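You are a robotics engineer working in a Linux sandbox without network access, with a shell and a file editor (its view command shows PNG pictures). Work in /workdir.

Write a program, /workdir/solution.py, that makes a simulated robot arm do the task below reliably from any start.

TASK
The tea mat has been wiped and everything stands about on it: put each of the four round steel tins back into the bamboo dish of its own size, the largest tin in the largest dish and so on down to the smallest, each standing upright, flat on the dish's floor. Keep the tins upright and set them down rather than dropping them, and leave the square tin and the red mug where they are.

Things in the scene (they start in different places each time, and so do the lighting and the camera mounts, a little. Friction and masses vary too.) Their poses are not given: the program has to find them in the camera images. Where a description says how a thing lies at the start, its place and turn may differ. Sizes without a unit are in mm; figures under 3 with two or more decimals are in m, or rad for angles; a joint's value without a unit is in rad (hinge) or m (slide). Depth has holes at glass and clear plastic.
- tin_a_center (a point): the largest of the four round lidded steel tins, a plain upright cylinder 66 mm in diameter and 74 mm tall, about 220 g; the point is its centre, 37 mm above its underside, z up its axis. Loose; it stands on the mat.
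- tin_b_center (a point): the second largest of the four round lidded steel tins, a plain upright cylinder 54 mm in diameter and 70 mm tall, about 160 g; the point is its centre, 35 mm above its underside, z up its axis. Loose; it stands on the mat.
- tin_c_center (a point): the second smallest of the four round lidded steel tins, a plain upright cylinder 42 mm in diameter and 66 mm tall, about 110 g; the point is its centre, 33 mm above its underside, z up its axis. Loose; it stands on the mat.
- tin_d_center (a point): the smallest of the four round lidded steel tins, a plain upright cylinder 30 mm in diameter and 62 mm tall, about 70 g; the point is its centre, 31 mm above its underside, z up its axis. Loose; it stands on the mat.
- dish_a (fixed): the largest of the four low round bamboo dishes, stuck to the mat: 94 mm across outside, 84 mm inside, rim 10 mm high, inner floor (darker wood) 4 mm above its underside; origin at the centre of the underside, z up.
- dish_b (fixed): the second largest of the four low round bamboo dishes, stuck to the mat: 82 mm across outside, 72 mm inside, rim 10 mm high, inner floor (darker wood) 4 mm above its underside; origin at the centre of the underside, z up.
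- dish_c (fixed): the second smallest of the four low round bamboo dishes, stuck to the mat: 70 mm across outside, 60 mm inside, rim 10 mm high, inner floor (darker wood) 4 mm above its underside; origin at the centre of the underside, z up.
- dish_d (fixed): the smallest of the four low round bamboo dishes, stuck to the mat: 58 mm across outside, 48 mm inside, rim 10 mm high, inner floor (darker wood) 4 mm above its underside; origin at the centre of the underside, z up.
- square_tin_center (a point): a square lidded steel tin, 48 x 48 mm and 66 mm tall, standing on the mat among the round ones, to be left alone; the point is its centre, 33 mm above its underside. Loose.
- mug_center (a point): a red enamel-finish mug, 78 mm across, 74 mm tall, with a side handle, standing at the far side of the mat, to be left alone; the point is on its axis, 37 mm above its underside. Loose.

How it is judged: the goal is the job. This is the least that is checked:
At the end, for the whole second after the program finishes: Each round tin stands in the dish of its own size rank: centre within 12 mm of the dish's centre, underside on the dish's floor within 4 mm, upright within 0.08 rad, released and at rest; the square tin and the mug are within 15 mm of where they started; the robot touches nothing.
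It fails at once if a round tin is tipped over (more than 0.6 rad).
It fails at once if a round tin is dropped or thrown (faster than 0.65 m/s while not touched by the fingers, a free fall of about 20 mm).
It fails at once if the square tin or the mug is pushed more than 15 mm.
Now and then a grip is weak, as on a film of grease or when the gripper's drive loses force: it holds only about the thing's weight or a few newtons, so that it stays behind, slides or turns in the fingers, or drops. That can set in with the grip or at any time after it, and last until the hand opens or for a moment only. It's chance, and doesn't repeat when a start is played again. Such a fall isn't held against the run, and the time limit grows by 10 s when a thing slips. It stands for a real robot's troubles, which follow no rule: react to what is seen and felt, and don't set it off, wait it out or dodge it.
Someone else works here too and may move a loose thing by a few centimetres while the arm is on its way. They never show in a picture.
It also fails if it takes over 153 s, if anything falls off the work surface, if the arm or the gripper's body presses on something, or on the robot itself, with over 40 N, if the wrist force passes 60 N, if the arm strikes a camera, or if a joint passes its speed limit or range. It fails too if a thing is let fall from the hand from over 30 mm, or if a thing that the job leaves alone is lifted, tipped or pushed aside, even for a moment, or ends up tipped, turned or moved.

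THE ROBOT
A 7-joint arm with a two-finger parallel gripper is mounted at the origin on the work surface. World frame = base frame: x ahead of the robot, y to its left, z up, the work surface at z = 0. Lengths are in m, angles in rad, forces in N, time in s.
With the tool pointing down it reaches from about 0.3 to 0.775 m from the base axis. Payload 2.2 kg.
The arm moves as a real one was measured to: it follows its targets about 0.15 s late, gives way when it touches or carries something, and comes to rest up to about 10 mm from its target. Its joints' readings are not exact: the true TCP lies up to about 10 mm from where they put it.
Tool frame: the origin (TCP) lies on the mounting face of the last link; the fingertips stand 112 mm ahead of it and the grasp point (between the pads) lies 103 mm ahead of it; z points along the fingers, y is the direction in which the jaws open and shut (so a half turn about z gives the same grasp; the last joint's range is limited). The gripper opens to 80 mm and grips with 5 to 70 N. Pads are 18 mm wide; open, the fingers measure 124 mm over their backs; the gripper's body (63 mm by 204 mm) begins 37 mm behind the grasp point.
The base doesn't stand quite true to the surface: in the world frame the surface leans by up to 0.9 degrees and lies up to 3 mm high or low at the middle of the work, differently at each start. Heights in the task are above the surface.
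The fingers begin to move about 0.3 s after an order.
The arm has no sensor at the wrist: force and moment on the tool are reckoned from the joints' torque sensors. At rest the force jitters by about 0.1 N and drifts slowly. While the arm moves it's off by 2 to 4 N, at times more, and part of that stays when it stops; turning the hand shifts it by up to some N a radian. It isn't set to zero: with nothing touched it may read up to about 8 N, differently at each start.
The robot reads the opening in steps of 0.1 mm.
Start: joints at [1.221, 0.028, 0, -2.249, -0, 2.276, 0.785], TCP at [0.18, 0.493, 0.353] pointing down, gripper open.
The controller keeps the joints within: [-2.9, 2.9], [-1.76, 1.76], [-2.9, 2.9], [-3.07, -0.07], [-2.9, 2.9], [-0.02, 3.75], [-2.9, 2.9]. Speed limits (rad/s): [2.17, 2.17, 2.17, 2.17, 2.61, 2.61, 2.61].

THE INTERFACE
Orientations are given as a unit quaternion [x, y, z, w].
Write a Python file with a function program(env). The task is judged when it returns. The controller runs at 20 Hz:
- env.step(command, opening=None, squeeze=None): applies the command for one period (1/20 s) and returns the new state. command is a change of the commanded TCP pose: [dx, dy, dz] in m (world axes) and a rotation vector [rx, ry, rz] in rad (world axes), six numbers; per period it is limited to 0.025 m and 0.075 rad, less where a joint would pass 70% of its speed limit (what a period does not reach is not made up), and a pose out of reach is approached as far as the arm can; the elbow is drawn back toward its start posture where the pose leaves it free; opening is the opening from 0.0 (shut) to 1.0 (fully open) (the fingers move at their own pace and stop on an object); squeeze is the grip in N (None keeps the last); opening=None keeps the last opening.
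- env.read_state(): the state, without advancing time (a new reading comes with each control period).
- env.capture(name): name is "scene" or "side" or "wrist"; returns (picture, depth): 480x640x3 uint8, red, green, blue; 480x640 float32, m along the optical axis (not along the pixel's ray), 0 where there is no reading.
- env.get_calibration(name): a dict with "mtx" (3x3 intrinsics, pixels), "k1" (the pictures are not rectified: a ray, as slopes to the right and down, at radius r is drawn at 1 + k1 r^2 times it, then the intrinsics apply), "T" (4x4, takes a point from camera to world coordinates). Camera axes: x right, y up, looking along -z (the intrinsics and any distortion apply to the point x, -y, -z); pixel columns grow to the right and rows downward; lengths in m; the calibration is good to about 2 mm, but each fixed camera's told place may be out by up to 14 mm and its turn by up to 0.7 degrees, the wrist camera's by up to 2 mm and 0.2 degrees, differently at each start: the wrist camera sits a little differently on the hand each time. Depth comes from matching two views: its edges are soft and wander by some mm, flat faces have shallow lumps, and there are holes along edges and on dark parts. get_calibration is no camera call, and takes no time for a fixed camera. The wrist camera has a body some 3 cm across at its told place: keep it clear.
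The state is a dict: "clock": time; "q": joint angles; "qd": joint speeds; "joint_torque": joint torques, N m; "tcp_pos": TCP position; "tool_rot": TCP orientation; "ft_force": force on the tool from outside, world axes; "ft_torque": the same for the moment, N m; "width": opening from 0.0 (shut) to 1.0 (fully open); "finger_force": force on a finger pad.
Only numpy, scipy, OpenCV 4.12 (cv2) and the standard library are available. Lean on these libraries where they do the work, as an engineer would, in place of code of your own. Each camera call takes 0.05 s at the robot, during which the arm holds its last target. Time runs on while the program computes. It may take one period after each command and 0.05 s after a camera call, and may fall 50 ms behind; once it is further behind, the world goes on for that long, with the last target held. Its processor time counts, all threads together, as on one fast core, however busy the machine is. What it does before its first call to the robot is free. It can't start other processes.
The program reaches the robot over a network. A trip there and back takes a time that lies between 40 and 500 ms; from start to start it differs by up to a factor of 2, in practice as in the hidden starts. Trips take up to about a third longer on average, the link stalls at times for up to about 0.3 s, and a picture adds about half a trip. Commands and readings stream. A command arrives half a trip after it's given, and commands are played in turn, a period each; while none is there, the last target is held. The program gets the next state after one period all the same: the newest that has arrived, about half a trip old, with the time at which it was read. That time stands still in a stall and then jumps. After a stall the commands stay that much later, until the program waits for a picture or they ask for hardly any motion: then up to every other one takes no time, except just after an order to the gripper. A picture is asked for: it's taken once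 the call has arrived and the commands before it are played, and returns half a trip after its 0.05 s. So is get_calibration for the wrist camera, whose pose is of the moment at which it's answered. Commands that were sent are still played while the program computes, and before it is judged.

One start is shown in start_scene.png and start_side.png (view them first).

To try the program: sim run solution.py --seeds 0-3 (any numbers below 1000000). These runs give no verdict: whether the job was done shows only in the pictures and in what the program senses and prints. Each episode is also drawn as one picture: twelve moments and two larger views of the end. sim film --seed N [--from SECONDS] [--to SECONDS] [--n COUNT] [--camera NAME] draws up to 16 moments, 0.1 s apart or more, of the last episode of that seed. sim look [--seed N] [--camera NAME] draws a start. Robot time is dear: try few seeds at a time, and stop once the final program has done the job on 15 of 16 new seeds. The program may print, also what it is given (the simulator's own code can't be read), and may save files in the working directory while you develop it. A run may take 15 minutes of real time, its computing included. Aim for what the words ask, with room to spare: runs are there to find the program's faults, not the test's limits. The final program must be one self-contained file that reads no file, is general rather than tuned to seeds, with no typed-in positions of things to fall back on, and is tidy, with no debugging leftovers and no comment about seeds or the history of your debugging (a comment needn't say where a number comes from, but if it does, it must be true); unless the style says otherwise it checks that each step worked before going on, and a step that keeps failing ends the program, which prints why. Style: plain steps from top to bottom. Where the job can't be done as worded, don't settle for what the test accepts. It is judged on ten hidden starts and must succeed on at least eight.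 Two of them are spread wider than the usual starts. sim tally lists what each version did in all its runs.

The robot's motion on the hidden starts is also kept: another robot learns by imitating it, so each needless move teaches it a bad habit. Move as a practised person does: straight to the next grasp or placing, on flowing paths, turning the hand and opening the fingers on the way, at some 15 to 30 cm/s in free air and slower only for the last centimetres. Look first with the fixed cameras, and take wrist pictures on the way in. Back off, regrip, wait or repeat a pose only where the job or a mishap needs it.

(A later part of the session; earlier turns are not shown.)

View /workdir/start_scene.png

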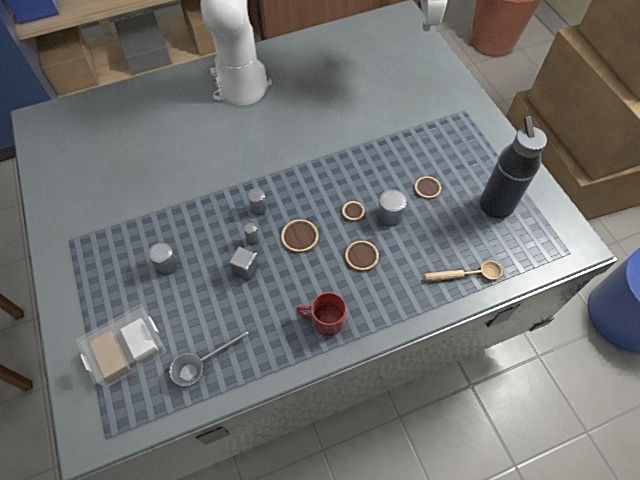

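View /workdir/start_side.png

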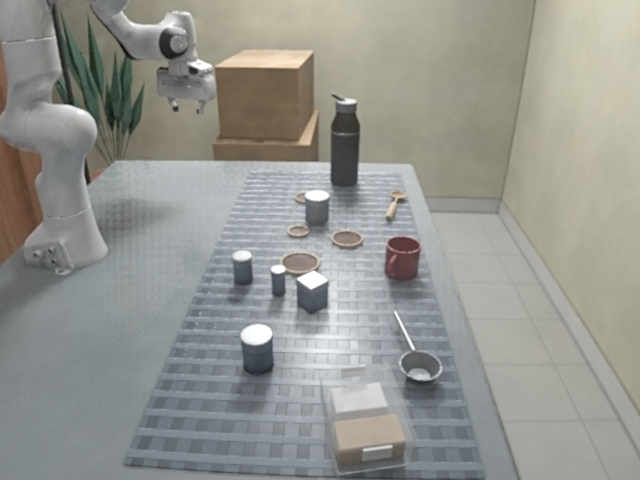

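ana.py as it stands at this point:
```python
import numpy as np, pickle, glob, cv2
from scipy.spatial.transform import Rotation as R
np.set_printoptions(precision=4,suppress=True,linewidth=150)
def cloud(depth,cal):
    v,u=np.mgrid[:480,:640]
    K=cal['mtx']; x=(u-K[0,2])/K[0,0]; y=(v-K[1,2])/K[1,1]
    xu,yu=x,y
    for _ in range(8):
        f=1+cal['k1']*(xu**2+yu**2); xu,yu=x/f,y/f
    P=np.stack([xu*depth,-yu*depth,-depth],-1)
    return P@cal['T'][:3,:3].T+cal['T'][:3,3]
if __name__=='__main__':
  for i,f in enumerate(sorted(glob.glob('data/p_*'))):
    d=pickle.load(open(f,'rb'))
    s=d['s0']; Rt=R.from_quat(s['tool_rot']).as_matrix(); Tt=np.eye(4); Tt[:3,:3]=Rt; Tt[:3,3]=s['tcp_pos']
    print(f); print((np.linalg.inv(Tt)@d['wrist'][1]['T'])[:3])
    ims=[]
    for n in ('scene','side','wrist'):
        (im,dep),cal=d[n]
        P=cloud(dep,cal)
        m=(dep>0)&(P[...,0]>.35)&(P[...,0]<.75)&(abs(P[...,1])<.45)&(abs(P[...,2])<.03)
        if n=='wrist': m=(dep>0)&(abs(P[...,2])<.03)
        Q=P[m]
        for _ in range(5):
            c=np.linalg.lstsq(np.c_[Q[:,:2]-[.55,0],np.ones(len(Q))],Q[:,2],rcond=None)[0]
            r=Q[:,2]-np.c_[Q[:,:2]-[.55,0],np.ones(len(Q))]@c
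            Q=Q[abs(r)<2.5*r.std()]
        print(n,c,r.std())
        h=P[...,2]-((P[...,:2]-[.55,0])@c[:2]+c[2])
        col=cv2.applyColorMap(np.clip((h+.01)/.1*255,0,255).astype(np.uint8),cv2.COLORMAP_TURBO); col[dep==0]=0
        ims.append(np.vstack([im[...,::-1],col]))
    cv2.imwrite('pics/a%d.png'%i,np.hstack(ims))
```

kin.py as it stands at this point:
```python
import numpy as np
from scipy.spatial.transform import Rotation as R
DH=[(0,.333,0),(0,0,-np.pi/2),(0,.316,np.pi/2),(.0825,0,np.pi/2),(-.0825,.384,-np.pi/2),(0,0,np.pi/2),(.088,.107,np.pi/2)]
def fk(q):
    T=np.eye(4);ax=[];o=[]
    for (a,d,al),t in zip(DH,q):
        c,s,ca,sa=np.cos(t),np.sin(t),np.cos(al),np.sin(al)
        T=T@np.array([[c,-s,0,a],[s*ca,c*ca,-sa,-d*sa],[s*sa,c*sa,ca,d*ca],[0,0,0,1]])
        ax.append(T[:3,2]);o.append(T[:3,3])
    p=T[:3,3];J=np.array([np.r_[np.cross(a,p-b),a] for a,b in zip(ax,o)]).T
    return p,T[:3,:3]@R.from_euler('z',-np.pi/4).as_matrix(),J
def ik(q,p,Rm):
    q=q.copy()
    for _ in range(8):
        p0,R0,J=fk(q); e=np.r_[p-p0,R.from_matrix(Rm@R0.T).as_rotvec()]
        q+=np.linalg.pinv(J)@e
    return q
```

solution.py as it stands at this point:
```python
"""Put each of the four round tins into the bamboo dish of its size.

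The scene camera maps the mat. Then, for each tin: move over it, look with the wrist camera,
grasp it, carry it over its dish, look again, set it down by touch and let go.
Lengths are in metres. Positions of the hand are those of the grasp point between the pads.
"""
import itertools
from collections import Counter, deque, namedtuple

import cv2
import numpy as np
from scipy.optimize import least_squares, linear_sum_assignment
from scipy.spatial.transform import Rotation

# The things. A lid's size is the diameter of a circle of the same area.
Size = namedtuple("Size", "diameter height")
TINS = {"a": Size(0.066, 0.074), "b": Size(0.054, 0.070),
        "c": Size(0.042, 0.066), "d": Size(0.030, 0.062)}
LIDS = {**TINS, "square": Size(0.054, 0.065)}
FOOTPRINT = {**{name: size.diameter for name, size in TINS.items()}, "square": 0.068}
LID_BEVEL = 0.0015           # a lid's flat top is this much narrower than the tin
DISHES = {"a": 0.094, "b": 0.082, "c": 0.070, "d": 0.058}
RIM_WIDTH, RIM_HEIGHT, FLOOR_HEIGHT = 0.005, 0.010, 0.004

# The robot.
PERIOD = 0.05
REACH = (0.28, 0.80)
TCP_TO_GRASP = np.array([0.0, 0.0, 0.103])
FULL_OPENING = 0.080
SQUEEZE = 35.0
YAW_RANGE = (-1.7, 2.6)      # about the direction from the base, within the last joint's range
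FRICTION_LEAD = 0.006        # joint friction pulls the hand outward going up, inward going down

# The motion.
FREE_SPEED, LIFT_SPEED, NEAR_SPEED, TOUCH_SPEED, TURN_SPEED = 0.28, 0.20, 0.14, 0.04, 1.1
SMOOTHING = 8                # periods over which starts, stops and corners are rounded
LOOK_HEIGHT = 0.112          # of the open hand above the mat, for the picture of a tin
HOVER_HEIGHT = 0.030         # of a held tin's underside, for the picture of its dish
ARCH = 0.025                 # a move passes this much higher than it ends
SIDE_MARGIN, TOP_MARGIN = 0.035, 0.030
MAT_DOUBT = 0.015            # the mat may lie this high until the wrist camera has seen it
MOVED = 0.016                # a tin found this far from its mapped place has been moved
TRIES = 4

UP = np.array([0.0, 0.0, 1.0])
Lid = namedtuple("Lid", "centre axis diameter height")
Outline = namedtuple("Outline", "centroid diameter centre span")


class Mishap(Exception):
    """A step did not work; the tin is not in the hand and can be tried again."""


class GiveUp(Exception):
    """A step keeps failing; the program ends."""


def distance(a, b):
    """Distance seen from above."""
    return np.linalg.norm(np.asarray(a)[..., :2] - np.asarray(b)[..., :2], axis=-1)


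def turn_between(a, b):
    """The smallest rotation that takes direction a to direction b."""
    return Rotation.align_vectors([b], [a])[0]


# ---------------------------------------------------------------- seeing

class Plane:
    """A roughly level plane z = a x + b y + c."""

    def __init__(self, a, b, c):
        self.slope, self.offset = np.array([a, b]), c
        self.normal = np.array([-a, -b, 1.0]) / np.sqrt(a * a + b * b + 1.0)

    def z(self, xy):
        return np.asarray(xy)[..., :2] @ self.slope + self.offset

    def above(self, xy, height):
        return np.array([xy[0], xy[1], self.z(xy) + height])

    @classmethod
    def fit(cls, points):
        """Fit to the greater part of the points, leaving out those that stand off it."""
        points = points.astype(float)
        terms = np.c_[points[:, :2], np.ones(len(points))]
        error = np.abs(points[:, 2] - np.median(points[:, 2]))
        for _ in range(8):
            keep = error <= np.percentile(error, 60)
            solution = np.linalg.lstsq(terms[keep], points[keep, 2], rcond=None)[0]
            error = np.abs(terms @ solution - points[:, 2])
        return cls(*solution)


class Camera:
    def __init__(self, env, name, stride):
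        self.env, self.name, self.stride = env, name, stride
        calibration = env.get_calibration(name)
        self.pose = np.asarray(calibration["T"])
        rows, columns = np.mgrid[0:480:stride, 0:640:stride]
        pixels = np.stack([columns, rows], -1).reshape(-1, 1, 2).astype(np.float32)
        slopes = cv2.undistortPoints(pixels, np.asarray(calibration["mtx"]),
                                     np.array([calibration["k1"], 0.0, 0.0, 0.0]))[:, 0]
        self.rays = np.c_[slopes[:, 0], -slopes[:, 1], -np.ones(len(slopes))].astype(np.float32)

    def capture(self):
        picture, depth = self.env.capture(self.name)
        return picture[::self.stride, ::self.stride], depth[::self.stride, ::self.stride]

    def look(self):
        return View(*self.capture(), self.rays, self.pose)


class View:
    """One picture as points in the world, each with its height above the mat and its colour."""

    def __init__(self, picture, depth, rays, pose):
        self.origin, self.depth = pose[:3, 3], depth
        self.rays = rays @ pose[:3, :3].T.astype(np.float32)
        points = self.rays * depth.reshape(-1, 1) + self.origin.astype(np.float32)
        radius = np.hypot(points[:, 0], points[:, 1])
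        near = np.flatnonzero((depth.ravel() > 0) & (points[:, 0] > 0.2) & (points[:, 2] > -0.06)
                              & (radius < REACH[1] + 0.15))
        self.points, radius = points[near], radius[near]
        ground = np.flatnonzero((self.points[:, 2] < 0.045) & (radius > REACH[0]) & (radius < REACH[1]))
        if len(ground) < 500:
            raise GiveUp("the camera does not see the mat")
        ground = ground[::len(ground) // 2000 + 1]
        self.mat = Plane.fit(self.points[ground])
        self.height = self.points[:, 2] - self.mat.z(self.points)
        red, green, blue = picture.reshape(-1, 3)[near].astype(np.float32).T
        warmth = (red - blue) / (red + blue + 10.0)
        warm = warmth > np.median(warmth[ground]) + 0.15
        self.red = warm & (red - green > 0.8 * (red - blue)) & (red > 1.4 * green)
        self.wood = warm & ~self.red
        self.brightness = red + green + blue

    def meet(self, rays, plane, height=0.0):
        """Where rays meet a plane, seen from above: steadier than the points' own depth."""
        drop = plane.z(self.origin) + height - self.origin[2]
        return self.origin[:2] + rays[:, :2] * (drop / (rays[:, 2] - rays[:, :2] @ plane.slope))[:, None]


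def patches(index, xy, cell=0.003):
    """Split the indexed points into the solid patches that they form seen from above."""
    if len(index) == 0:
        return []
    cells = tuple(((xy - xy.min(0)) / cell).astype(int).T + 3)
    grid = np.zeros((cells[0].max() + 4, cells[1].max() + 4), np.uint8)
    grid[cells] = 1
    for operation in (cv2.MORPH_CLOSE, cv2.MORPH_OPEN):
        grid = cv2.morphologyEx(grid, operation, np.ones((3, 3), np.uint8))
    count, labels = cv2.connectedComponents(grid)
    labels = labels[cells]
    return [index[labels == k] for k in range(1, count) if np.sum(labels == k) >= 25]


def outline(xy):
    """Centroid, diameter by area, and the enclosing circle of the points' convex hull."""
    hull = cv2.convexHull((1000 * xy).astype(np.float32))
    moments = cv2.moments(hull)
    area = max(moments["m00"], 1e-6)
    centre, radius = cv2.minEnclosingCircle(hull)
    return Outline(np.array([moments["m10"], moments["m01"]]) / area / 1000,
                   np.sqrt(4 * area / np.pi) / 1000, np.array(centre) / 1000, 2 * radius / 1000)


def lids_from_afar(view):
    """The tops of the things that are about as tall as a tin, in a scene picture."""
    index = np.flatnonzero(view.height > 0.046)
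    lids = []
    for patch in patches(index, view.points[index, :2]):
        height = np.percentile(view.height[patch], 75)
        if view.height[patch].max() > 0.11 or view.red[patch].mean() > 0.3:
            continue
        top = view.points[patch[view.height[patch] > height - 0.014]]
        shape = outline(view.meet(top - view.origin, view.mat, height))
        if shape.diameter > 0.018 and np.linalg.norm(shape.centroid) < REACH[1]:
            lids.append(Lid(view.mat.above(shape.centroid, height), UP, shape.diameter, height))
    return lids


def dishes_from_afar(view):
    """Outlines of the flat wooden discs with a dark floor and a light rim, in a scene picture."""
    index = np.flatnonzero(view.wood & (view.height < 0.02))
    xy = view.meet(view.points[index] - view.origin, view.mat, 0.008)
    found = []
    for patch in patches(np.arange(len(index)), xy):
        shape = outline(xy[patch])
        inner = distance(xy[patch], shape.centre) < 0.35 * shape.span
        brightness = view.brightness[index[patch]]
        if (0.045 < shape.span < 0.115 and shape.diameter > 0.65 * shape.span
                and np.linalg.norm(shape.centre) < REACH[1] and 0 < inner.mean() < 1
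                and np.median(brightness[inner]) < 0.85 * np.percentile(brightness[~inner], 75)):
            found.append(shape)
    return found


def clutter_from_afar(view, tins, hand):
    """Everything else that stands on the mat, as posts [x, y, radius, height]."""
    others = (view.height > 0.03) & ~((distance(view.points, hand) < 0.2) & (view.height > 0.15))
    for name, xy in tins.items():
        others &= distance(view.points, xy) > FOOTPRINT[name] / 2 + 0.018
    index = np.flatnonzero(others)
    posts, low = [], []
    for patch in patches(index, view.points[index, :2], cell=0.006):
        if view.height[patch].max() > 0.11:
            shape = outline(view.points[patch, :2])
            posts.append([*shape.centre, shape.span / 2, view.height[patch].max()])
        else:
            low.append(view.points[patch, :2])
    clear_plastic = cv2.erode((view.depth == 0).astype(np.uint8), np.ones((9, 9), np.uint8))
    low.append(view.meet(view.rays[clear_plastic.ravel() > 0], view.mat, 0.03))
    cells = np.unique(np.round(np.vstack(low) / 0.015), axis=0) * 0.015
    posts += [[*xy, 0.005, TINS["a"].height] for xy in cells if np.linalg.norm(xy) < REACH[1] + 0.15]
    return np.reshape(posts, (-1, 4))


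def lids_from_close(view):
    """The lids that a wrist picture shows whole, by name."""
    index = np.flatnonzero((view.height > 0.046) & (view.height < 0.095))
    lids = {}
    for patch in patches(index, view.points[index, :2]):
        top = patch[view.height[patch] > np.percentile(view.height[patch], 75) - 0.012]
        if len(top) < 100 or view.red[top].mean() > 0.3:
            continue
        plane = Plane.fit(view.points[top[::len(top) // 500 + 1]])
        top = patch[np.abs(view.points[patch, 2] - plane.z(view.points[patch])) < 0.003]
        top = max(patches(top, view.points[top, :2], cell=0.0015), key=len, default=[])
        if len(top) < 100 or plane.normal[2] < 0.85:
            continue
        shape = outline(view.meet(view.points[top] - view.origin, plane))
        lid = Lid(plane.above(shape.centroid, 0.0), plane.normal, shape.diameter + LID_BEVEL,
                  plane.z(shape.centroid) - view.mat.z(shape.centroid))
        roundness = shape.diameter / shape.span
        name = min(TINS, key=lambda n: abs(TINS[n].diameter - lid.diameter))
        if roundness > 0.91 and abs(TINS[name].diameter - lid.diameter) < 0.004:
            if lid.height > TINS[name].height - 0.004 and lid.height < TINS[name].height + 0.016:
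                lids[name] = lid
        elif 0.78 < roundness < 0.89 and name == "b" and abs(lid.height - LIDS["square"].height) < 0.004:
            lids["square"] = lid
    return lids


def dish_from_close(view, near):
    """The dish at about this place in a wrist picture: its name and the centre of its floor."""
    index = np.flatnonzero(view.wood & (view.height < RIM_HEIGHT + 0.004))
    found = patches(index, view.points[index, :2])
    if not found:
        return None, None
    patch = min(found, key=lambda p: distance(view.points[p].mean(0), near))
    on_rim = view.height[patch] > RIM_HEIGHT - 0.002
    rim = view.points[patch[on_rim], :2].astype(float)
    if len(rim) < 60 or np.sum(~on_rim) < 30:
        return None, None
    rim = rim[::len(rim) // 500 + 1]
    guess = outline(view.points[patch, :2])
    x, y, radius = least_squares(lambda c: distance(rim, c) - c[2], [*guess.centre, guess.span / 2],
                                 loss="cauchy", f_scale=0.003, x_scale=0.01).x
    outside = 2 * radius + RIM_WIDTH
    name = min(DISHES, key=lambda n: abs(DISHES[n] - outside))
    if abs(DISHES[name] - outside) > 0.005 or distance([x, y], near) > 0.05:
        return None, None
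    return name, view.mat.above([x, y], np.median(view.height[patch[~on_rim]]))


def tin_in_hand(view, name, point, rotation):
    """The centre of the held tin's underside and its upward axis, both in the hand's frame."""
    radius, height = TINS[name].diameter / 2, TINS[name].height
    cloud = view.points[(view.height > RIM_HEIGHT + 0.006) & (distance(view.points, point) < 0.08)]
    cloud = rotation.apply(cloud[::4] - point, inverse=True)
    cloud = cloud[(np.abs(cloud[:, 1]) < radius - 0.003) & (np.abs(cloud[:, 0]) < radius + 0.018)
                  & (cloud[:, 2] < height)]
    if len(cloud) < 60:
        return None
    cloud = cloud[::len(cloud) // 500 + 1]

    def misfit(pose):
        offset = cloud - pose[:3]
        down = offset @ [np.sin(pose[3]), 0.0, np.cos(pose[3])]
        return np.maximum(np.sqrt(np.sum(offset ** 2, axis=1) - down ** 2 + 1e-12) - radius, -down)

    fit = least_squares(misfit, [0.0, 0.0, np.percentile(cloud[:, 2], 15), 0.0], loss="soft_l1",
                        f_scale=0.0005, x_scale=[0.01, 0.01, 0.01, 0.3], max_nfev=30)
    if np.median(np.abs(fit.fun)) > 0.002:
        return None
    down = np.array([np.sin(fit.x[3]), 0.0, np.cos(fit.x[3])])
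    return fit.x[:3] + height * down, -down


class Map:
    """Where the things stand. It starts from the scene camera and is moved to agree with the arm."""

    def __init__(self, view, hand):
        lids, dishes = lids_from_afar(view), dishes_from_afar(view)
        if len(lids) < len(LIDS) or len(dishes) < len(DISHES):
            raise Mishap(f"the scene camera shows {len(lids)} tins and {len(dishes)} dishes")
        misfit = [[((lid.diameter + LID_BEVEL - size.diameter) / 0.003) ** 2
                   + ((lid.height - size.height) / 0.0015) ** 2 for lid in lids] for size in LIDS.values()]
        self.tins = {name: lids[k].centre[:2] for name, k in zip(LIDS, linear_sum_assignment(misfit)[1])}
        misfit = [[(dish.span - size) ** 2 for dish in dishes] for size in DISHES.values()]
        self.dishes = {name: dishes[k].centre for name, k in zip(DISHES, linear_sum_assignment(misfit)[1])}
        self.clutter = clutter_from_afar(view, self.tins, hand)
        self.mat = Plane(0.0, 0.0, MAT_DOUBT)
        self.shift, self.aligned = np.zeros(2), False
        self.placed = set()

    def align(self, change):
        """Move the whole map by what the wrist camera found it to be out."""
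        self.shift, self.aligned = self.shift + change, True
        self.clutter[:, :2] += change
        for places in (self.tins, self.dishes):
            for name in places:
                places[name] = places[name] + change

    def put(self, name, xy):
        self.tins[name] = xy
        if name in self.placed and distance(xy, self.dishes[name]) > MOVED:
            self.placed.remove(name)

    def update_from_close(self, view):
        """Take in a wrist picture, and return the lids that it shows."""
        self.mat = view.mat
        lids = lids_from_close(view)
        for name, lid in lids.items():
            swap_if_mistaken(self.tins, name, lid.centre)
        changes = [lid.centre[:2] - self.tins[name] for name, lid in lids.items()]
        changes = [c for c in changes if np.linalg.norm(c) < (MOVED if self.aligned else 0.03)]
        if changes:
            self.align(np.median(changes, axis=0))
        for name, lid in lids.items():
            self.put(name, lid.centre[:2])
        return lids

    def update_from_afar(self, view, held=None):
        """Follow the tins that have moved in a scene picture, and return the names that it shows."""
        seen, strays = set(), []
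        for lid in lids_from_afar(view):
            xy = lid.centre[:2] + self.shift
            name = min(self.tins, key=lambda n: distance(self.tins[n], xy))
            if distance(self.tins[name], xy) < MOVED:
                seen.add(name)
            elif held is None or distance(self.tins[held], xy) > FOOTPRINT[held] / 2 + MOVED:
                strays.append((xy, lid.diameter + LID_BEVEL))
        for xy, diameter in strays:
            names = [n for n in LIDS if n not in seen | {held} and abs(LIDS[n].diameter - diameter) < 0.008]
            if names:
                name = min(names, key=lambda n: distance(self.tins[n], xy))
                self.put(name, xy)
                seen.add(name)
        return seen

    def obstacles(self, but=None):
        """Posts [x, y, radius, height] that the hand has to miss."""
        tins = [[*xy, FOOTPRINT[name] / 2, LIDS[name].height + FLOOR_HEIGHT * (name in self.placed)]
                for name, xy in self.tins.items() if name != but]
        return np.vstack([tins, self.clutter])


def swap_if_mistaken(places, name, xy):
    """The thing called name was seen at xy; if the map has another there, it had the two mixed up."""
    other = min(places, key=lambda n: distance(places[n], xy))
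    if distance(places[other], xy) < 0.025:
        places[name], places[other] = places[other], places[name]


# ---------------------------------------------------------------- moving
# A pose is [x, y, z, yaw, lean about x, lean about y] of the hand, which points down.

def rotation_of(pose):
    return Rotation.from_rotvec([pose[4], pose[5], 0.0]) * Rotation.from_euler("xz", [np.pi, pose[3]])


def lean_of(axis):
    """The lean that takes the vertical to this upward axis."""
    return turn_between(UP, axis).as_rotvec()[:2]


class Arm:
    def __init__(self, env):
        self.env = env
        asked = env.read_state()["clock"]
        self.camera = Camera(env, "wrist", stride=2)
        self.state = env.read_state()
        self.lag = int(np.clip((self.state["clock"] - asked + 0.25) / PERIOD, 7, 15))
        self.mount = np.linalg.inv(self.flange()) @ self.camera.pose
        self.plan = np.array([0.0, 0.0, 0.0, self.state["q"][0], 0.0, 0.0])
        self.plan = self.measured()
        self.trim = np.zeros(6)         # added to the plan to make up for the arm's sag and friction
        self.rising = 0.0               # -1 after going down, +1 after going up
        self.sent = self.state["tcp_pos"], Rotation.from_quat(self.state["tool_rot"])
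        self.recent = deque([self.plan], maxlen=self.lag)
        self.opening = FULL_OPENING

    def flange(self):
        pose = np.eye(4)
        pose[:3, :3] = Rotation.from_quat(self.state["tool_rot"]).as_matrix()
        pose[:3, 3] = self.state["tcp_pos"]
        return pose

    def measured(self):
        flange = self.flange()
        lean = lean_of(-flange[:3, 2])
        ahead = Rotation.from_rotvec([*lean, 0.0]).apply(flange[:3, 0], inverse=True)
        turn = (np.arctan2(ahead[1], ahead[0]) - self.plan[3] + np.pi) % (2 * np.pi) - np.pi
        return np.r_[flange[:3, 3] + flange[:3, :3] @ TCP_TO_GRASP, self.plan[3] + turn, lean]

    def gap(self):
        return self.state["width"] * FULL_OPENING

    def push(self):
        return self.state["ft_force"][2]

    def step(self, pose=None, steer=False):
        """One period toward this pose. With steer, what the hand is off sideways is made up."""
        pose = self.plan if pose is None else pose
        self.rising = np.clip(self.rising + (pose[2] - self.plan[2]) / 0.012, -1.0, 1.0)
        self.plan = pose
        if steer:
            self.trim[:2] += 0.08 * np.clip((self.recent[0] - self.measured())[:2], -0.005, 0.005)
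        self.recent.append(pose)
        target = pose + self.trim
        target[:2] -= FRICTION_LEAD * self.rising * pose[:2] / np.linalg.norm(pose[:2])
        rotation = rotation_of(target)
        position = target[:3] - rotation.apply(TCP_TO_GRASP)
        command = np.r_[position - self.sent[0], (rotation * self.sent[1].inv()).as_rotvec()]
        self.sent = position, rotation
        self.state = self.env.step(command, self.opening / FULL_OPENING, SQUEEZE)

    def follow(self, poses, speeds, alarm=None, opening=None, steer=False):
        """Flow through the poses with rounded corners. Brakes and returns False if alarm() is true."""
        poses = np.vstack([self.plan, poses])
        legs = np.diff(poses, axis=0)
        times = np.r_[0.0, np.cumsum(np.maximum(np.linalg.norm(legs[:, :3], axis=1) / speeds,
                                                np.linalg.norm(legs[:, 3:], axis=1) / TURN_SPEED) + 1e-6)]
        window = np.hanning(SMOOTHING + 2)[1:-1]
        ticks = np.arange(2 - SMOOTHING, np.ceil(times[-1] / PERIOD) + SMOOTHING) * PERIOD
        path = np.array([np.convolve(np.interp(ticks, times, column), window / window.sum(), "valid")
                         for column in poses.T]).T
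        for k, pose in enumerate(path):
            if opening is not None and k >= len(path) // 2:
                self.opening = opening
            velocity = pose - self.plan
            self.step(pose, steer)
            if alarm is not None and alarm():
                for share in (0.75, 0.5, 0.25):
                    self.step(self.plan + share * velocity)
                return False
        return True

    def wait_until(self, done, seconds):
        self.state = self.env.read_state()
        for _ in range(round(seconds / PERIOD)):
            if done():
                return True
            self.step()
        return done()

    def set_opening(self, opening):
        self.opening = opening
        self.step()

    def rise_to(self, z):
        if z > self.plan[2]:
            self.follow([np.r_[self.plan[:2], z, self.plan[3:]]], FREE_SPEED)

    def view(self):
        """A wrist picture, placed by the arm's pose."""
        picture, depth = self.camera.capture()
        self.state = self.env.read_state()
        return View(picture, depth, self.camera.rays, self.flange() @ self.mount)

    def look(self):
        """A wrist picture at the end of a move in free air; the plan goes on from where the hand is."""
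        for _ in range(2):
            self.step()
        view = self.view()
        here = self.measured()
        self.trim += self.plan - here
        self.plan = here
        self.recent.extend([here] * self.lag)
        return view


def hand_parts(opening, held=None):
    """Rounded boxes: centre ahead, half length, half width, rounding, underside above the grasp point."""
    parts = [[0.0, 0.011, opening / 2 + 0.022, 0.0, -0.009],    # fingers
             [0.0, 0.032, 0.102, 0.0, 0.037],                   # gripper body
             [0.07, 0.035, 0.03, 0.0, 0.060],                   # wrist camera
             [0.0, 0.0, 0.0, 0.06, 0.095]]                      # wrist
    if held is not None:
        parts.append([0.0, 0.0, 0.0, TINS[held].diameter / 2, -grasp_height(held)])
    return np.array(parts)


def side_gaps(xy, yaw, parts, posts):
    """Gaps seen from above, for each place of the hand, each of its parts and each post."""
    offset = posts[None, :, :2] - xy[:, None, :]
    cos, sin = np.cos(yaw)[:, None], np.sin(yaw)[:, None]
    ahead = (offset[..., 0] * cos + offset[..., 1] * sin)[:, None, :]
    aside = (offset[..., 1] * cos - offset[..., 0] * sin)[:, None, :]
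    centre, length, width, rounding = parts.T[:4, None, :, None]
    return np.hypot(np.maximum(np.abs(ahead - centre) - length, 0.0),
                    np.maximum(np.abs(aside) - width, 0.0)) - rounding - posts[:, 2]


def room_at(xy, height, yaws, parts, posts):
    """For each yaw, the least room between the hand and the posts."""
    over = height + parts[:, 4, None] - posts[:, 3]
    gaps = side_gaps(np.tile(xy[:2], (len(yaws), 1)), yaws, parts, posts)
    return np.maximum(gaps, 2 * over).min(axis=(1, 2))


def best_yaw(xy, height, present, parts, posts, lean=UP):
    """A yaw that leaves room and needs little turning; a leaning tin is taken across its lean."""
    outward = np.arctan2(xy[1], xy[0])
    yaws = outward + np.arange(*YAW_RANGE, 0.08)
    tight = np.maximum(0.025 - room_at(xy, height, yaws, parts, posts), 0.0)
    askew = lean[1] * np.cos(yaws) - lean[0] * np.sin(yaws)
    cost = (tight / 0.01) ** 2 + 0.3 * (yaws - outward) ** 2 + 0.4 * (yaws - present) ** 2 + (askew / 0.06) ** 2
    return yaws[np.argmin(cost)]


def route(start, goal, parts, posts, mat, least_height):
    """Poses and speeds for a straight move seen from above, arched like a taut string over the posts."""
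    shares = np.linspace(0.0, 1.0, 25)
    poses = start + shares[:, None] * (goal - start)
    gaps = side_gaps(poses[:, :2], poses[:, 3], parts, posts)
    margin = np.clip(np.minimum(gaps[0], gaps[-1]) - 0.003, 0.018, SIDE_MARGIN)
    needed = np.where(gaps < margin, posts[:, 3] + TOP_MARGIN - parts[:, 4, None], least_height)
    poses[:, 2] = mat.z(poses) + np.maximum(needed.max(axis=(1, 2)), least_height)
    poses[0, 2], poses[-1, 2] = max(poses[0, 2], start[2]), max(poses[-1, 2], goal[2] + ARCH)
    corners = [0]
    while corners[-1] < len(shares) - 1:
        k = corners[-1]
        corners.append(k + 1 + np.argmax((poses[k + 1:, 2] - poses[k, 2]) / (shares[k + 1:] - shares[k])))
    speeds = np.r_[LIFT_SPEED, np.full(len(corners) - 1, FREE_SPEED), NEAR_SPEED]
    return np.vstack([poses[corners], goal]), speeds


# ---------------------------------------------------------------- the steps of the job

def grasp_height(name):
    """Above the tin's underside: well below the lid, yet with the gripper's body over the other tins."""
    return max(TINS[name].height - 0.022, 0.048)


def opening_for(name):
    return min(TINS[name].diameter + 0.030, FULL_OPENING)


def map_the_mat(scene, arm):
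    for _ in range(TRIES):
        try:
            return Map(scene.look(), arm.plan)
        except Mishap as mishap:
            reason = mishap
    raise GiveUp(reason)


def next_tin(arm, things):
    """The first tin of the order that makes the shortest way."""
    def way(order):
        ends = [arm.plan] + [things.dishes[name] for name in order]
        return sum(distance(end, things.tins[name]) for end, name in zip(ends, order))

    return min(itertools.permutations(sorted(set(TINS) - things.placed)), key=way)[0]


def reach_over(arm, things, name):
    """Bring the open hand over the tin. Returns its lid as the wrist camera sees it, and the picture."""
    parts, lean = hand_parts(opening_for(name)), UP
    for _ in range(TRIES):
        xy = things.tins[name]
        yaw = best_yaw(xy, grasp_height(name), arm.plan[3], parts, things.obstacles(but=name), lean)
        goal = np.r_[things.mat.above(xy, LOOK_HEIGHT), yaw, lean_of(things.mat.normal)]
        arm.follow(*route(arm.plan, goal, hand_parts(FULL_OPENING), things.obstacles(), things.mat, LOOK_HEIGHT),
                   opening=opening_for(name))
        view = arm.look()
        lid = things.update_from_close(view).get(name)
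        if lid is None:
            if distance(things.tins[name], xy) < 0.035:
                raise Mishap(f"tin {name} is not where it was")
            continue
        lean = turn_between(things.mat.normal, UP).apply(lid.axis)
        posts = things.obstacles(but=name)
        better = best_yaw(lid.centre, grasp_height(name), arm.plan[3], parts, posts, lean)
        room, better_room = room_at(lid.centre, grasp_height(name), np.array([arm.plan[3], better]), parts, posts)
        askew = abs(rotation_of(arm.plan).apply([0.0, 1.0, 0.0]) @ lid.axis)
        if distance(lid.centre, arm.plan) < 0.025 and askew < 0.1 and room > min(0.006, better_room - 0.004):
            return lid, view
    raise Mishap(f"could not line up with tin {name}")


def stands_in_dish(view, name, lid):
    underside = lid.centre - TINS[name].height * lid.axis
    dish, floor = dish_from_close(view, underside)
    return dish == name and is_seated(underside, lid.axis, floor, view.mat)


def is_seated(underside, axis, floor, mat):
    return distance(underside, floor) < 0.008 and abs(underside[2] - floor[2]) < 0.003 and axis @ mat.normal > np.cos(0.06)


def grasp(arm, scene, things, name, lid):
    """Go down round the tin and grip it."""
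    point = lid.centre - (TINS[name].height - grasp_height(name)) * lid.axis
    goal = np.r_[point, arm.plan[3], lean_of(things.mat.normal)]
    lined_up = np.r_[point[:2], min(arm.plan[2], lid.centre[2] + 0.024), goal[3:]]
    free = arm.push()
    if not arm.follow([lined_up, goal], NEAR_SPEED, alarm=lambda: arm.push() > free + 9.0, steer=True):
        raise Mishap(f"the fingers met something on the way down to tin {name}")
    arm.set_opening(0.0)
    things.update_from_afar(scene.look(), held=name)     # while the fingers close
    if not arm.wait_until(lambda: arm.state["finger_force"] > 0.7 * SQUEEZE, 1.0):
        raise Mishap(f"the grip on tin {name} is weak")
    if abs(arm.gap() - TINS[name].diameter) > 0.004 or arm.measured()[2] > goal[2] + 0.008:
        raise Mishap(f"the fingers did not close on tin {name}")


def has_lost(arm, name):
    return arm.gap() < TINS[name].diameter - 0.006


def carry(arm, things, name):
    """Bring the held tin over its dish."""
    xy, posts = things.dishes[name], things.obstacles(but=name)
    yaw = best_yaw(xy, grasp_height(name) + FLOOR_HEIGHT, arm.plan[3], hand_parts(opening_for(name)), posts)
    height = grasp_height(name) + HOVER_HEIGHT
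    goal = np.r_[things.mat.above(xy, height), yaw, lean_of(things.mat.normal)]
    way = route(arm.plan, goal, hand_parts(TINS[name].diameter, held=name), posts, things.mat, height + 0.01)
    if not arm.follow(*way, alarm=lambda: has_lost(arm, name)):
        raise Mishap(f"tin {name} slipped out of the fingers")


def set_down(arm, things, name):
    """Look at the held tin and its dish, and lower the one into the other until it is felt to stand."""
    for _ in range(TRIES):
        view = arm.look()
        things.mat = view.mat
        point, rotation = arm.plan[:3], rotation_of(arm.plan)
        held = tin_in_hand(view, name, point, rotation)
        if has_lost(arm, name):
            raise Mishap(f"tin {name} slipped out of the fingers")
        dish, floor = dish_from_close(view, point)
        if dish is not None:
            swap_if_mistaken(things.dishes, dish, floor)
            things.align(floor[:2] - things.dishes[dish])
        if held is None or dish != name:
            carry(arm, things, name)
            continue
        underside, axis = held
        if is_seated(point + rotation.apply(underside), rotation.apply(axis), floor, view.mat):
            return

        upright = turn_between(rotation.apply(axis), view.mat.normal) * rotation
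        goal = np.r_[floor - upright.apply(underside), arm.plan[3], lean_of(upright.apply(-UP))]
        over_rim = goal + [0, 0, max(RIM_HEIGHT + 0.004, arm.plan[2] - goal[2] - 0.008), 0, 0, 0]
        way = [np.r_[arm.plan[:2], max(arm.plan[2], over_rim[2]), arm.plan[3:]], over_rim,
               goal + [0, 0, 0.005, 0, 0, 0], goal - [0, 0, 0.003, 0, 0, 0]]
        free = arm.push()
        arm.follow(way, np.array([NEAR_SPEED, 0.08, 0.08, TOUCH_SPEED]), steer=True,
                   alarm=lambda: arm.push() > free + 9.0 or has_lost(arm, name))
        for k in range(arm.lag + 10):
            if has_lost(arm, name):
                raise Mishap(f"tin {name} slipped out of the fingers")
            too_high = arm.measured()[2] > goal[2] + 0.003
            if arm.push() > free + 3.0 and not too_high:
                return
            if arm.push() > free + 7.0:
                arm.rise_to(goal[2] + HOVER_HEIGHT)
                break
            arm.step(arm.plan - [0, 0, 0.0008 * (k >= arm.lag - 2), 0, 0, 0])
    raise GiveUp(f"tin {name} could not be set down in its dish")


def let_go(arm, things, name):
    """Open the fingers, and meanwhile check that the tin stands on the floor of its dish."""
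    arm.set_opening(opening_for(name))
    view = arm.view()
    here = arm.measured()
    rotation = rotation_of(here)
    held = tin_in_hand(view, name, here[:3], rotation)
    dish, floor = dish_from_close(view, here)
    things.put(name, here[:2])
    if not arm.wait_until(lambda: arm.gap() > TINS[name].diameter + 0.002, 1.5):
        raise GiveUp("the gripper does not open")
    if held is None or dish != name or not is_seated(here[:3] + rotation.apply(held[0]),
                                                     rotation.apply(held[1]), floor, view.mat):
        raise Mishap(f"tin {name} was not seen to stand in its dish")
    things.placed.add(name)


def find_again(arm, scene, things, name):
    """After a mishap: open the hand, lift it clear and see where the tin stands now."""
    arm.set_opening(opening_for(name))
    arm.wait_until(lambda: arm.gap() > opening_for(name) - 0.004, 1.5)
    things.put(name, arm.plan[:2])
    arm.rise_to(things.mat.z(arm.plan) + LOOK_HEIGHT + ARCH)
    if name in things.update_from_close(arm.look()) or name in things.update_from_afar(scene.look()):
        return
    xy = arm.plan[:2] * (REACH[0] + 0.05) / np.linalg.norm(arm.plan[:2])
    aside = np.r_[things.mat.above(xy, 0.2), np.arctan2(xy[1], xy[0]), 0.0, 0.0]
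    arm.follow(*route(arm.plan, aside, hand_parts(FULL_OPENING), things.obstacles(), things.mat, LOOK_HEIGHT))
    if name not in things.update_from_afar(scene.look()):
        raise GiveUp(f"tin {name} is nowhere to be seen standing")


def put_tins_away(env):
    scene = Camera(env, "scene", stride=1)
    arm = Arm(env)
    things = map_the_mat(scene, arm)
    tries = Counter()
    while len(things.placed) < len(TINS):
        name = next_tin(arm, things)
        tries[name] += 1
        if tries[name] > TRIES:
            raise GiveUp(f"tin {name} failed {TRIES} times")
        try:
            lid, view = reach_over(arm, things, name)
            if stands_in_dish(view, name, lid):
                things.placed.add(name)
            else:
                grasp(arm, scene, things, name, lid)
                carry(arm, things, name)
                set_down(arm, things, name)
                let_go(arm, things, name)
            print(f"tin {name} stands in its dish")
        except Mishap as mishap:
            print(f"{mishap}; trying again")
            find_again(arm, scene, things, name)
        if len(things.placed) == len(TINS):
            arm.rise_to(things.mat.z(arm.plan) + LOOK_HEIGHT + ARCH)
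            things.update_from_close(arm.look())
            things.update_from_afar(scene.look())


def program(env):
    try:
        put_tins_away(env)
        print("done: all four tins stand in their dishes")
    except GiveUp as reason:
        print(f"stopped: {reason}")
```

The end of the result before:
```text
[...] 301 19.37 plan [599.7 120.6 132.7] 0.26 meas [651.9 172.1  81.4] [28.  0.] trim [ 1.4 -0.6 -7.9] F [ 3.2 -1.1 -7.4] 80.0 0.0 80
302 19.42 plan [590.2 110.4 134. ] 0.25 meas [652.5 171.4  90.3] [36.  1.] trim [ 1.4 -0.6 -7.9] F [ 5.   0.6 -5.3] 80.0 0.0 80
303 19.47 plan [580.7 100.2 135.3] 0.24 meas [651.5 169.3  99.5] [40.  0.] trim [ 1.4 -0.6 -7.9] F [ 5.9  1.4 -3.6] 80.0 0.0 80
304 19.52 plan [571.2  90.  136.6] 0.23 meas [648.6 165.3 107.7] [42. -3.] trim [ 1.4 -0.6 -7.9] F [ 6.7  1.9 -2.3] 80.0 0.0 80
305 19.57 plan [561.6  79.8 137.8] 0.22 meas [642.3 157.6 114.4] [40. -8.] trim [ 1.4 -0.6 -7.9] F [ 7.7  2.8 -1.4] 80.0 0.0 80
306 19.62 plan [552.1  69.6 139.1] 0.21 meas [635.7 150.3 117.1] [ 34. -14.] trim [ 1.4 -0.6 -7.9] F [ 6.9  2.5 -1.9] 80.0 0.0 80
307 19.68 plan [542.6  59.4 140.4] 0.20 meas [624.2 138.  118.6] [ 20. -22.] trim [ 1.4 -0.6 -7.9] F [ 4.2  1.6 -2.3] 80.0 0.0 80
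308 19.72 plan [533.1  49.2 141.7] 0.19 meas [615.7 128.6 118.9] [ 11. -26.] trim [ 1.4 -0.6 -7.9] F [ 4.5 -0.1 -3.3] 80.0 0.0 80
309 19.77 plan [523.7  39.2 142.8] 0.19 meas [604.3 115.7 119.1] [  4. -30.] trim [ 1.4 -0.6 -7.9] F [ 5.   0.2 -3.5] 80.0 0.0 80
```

```bash
cd /workdir; cat > sysid.py <<'E'
from ana import *
from kin import *
from scipy.optimize import least_squares
def load(key):
    steps,pics,cal,ev,mount=pickle.load(open('data/r_%s.pkl'%key,'rb'))
    p=pics[0][2]['tcp_pos'].copy(); r=R.from_quat(pics[0][2]['tool_rot']); rows=[]
    for c,o,s,plan,trim in steps:
        p=p+c[:3]; r=R.from_rotvec(c[3:])*r; rows.append((p,r,s))
    return rows,pics,ev
if __name__=='__main__':
  Kx=np.diag([750,750,750,15,15,15.]);Kq=np.diag([40,30,50,25,35,25,10.]);Dq=np.diag([4,6,5,5,3,2,1.]);Dx=np.diag([37,37,37,2,2,2.])
  for key in ('1172769','1192372'):
    rows,pics,ev=load(key); pk=[p[3] for p in pics]
    for d in (3,4,5,6):
        X=[];Y=[];V=[]
        for i in range(10,len(rows)):
            if any(0<=i-k<=d+1 for k in pk): continue
            p,r,_=rows[i-d]; s=rows[i][2]
            p0,R0,J=fk(s['q']); e=np.r_[p-p0,R.from_matrix(r.as_matrix()@R0.T).as_rotvec()]
            dq=np.linalg.pinv(J)@e
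            Y.append(J.T@Kx@e+Kq@dq-(J.T@Dx@J+Dq)@s['qd']); V.append(s['qd'])
        Y=np.array(Y);V=np.array(V);print(key,d)
        for j in range(7):
            m=abs(V[:,j])>.03
            if m.sum()<10: continue
            A=np.c_[np.sign(V[m,j]),V[m,j],np.ones(m.sum())];c=np.linalg.lstsq(A,Y[m,j],rcond=None)[0]
            print('   j',j+1,m.sum(),c,'%.2f'%(Y[m,j]-A@c).std())
E
python3 sysid.py
```

```text
1172769 3
   j 1 257 [ 2.7409 47.1026  0.281 ] 9.44
   j 2 279 [ 7.742  -1.2348 -0.6785] 7.81
   j 3 236 [ 3.0629 84.2514 -4.0444] 7.64
   j 4 206 [-0.9497 17.3606  0.3931] 5.65
   j 5 152 [0.8349 8.5089 0.6711] 0.80
   j 6 201 [ 1.2087 -2.0817  0.2036] 0.58
   j 7 219 [0.0858 2.2915 0.1481] 0.42
1172769 4
   j 1 257 [ 2.3174 35.2648  0.0922] 7.71
   j 2 277 [ 6.5279 -0.9897 -0.8192] 6.42
   j 3 236 [ 2.7071 60.0863 -3.3379] 6.31
   j 4 206 [-0.6101 13.5671  0.638 ] 4.44
   j 5 152 [0.8484 6.3696 0.6035] 0.65
   j 6 199 [ 1.1203 -1.5252  0.2101] 0.46
   j 7 219 [0.1225 1.8798 0.0814] 0.32
1172769 5
   j 1 257 [ 1.8821 22.4753 -0.1854] 6.29
   j 2 275 [ 5.0804 -0.8921 -0.908 ] 4.97
   j 3 236 [ 2.2763 35.6799 -2.6097] 5.23
   j 4 206 [-0.0546  9.0914  0.7626] 3.27
   j 5 151 [0.8628 4.0105 0.5202] 0.54
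   j 6 199 [ 1.0013 -0.8106  0.2063] 0.33
   j 7 219 [0.1697 1.419  0.0135] 0.22
1172769 6
   j 1 256 [ 1.4631  8.6942 -0.5563] 5.31
   j 2 275 [ 3.4622 -1.1174 -0.9623] 3.64
   j 3 235 [ 1.7719 11.4089 -1.8406] 4.59
   j 4 206 [0.7154 3.9642 0.746 ] 2.25
   j 5 151 [0.8583 1.5592 0.4285] 0.47
   j 6 199 [ 0.8691 -0.0083  0.1908] 0.23
   j 7 219 [ 0.2257  0.917  -0.0557] 0.13
1192372 3
   j 1 250 [ 0.0898 25.677   0.0671] 3.46
   j 2 298 [ 4.1446  1.5081 -0.5775] 4.26
   j 3 235 [ 0.4923 39.5337 -2.0144] 2.88
   j 4 248 [ 0.1562  7.2486 -0.0466] 3.08
   j 5 139 [0.5379 4.2931 0.3525] 0.49
   j 6 233 [ 1.0924 -1.1983  0.1719] 0.32
   j 7 198 [0.3344 0.7139 0.0274] 0.19
1192372 4
   j 1 250 [ 0.4752  9.2739 -0.0514] 1.92
   j 2 296 [ 2.9422  0.0986 -0.7216] 2.88
   j 3 234 [ 0.2623 16.4532 -1.0496] 1.42
   j 4 248 [0.6089 3.0043 0.1698] 1.61
   j 5 139 [0.5695 2.5796 0.2982] 0.36
   j 6 232 [ 0.9643 -0.3539  0.1494] 0.16
   j 7 198 [ 0.3196  0.4387 -0.0569] 0.08
1192372 5
   j 1 248 [ 0.9919 -8.2587 -0.1536] 0.91
   j 2 295 [ 1.7489 -1.9437 -0.8479] 1.99
   j 3 231 [-0.0433 -6.3834 -0.0282] 1.25
   j 4 248 [ 1.1947 -1.7212  0.3074] 1.05
   j 5 139 [0.62   0.3232 0.2419] 0.34
   j 6 231 [0.8506 0.4514 0.1137] 0.14
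   j 7 198 [ 0.3094  0.134  -0.1418] 0.08
1192372 6
   j 1 243 [  1.5977 -26.6437  -0.2561] 1.20
   j 2 295 [ 0.6531 -4.6585 -0.9436] 2.33
   j 3 226 [ -0.4447 -28.4946   1.0374] 2.64
   j 4 248 [ 1.826  -6.7436  0.382 ] 2.17
   j 5 137 [ 0.6937 -2.4445  0.1814] 0.41
   j 6 228 [0.7643 1.1711 0.0669] 0.31
   j 7 197 [ 0.3038 -0.1963 -0.2282] 0.19
```

```bash
cd /workdir; python3 - <<'E'
s=open('solution.py').read()
def rep(a,b):
    global s
    assert s.count(a)==1,a
    s=s.replace(a,b)
rep("FRICTION_LEAD = 0.006        # joint friction pulls the hand outward going up, inward going down\n",
'''# Shoulder, elbow and wrist joint, which move the hand in the arm's upright plane.
LINKS = np.array([0.333j, 0.0825 + 0.316j, -0.0825 + 0.384j])       # outward + upward * j
JOINT_FRICTION = np.array([1.5, 1.1, 0.75])
JOINT_STIFFNESS = np.diag([30.0, 25.0, 25.0])
HAND_STIFFNESS = np.diag([750.0, 750.0, 15.0])                      # outward, upward, pitch
''')
rep("        self.rising = 0.0               # -1 after going down, +1 after going up\n","        self.sliding = np.zeros(3)      # the way each joint last moved, from -1 to 1\n        self.lead = np.zeros(3)\n")
a=s.index("    def step(self, pose=None"); b=s.index("        rotation = rotation_of(target)")
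s=s[:a]+'''    def friction_lead(self, change):
        """How far the target has to run ahead of the hand to overcome the joints' friction."""
        q, tcp = self.state["q"], self.state["tcp_pos"]
        x, y = self.plan[:2] / np.linalg.norm(self.plan[:2])
        in_plane = np.array([[x, y, 0, 0, 0, 0], [0, 0, 1, 0, 0, 0], [0, 0, 0, 0, -y, x]])
        to_grasp = np.array([[1, 0, -TCP_TO_GRASP[2]], [0, 1, 0], [0, 0, 1]])
        joints = np.cumsum(LINKS * np.exp(-1j * np.array([0.0, q[1], q[1] - q[3]])))
        levers = np.hypot(tcp[0], tcp[1]) + 1j * tcp[2] - joints
        jacobian = np.array([levers.imag, -levers.real, np.ones(3)])
        turns = np.linalg.solve(to_grasp @ jacobian, in_plane @ change)
        self.sliding = np.clip(self.sliding + turns / 0.006, -1.0, 1.0)
        stiffness = jacobian.T @ HAND_STIFFNESS @ jacobian + JOINT_STIFFNESS
        lead = to_grasp @ jacobian @ np.linalg.solve(stiffness, JOINT_FRICTION * self.sliding)
        self.lead += 0.6 * (lead - self.lead)
        return self.lead @ in_plane

    def step(self, pose=None, steer=False):
        """One period toward this pose. With steer, what the hand is off sideways is made up."""
        pose = self.plan if pose is None else pose
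        if steer:
            self.trim[:2] += 0.06 * np.clip((self.recent[0] - self.measured())[:2], -0.004, 0.004)
        self.recent.append(pose)
        target = pose + self.trim + self.friction_lead(pose - self.plan)
        self.plan = pose
'''+s[b:]
rep("self.lag = int(np.clip((self.state[\"clock\"] - asked + 0.25) / PERIOD, 7, 15))","self.lag = int(np.clip((self.state[\"clock\"] - asked + 0.25) / PERIOD, 7, 15))")
rep('''    def wait_until(self''','''    def travel(self, goal, parts, things, least_height, but=None, **options):
        """Move to the goal over whatever stands in the way."""
        self.plan, self.trim = self.plan + self.trim, np.zeros(6)
        return self.follow(*route(self.plan, goal, parts, things.obstacles(but), things.mat, least_height), **options)

    def wait_until(self''')
rep('''        arm.follow(*route(arm.plan, goal, hand_parts(FULL_OPENING), things.obstacles(), things.mat, LOOK_HEIGHT),
                   opening=opening_for(name))''','''        arm.travel(goal, hand_parts(FULL_OPENING), things, LOOK_HEIGHT, opening=opening_for(name))''')
rep('''    way = route(arm.plan, goal, hand_parts(TINS[name].diameter, held=name), posts, things.mat, height + 0.01)
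    if not arm.follow(*way, alarm=lambda: has_lost(arm, name)):''','''    if not arm.travel(goal, hand_parts(TINS[name].diameter, held=name), things, height + 0.01, but=name,
                      alarm=lambda: has_lost(arm, name)):''')
rep("    arm.follow(*route(arm.plan, aside, hand_parts(FULL_OPENING), things.obstacles(), things.mat, LOOK_HEIGHT))","    arm.travel(aside, hand_parts(FULL_OPENING), things, LOOK_HEIGHT)")
rep('''    speeds = np.r_[LIFT_SPEED, np.full(len(corners) - 1, FREE_SPEED), NEAR_SPEED]
    return np.vstack([poses[corners], goal]), speeds''','''    speeds = np.r_[LIFT_SPEED, np.full(len(corners) - 1, FREE_SPEED), NEAR_SPEED, TOUCH_SPEED]
    return np.vstack([poses[corners], raised(goal, 0.006), goal]), speeds''')
rep('''class Arm:''','''def raised(pose, height):
    return pose + [0.0, 0.0, height, 0.0, 0.0, 0.0]


class Arm:''')
open('solution.py','w').write(s)
E
cat solution.py rec.txt > dev.py; sim run dev.py --seeds 2-3
```

```text
seed 2: ran (40.48 s)
  peaks (forces smoothed over 0.04 s; joint_speed as a share of its limit): {'wrist_N': 8.02, 'joint_speed': 0.34}; upsets: ['tin_a was moved 19 mm at 13.5 s']
  printed:
    3.2 c at [545.6, 313.6, 78.4] off [9.4, -9.0] yaw 0.92 room [44.0]
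       grasp err [-2.6, -2.4, 1.0, -8.5, 3.2, -4.0] gap 41.2
       held ([-0.6, 0.9, 49.9], 22.2)
       seated? False [-1.8, 7.4, 21.3] tilt 0.024 F -3.6
       held ([-1.0, 0.7, 49.9], 29.2)
       seated? True [-2.9, -1.1, 0.2] tilt 0.013 F -2.7
    tin c stands in its dish
    10.8 b at [711.4, 6.0, 80.9] off [-6.6, 2.0] yaw 0.31 room [22.0]
       grasp err [-4.6, 0.1, -0.2, -1.3, -2.8, -2.0] gap 53.1
       held ([-0.4, 0.7, 48.8], 20.7)
       seated? False [0.1, -1.3, 21.3] tilt 0.028 F -5.4
       held ([-0.7, 0.8, 48.9], 26.2)
       seated? True [-0.1, -1.6, 0.1] tilt 0.008 F -1.6
    tin b stands in its dish
    17.9 a at [550.5, -182.5, 80.4] off [9.5, -6.7] yaw -0.08 room [31.0]
       grasp err [7.2, -2.4, -0.0, -4.3, -4.5, 1.1] gap 64.9
       held ([-11.0, 0.7, 52.1], 15.3)
       seated? False [-7.9, -3.7, 17.0] tilt 0.024 F -6.1
       held ([-11.7, 0.7, 51.9], 29.1)
       seated? True [7.2, -2.8, 0.4] tilt 0.013 F -3.7
    tin a stands in its dish
    25.2 d at [403.7, -201.6, 66.5] off [-7.1, -2.2] yaw -0.24 room [43.3]
       grasp err [1.2, -1.2, 0.1, -0.8, 0.9, -0.2] gap 29.1
    tin d slipped out of the fingers; trying again
    31.3 d at [406.9, -199.0, 66.7] off [0.0, -2.5] yaw -0.32 room [35.4]
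       grasp err [5.2, -2.9, -0.7, 4.3, -4.9, 7.3] gap 29.1
       held ([-9.8, 0.7, 47.9], 14.6)
       seated? False [-15.5, -8.8, 16.7] tilt 0.031 F -4.5
       held ([-10.0, 0.8, 47.8], 18.8)
       seated? True [2.3, 0.7, 0.2] tilt 0.004 F -3.0
    tin d stands in its dish
    done: all four tins stand in their dishes
    key 1186228 lag 7 minF 34.97620322741568
seed 3: ran (44.66 s, 0.06 s of it while the program computed)
  peaks (forces smoothed over 0.04 s; joint_speed as a share of its limit): {'wrist_N': 6.39, 'joint_speed': 0.42}; upsets: ['tin_a was moved 25 mm at 1.4 s']
  printed:
    4.2 a at [447.2, 415.3, 82.0] off [-14.3, 37.9] yaw 0.89 room [51.8]
       grasp err [0.6, 0.3, -0.2, -0.7, -2.8, -4.6] gap 65.1
    tin a slipped out of the fingers; trying again
    10.8 d at [434.8, 228.7, 66.3] off [1.6, 3.3] yaw 0.63 room [55.9]
       grasp err [6.4, 3.1, -0.9, 0.9, -7.8, -0.4] gap 28.6
       held ([-11.1, 0.8, 46.8], 13.3)
       seated? False [-12.3, 1.8, 21.6] tilt 0.019 F -1.1
       held ([-11.7, 0.7, 46.7], 27.2)
       seated? True [1.5, -1.5, 0.4] tilt 0.009 F 1.0
    tin d stands in its dish
    19.0 b at [423.4, -254.2, 72.8] off [-6.2, -3.5] yaw 0.01 room [79.2]
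       grasp err [-3.4, 1.2, 0.4, -2.9, -2.4, -3.2] gap 53.1
       held ([-0.6, 0.6, 53.2], 18.5)
       seated? False [-5.1, 1.3, 13.9] tilt 0.027 F -0.3
       held ([-0.9, 0.7, 53.3], 22.1)
       seated? True [1.0, -2.6, 0.6] tilt 0.007 F -0.3
    tin b stands in its dish
    26.1 c at [555.5, -235.1, 72.2] off [-7.5, -2.5] yaw -0.25 room [39.5]
       grasp err [-4.5, 1.6, 1.0, -9.3, -4.5, -2.1] gap 41.2
       held ([-0.3, 0.7, 49.7], 21.0)
       seated? False [-5.6, -6.3, 14.1] tilt 0.035 F -2.7
       held ([-0.6, 0.8, 49.8], 30.3)
       seated? True [0.0, 0.3, 0.4] tilt 0.010 F 0.1
    tin c stands in its dish
    35.0 a at [465.8, 395.4, 80.9] off [-7.3, 8.5] yaw 0.26 room [52.9]
       grasp err [5.0, 4.2, 0.7, 13.2, -3.7, -4.4] gap 64.8
       held ([-10.4, 0.5, 52.2], 22.5)
       seated? False [-14.3, 12.0, 19.8] tilt 0.027 F -1.2
       held ([-11.1, 0.7, 52.2], 36.0)
       seated? True [1.5, -1.2, 1.1] tilt 0.012 F 0.3
    tin a stands in its dish
    done: all four tins stand in their dishes
    key 1174178 lag 7 minF 1.3482087850570679
seed 2 drawn, picture: /workdir/pics/film_12_2.png
seed 3 drawn, picture: /workdir/pics/film_12_3.png
2 run
```

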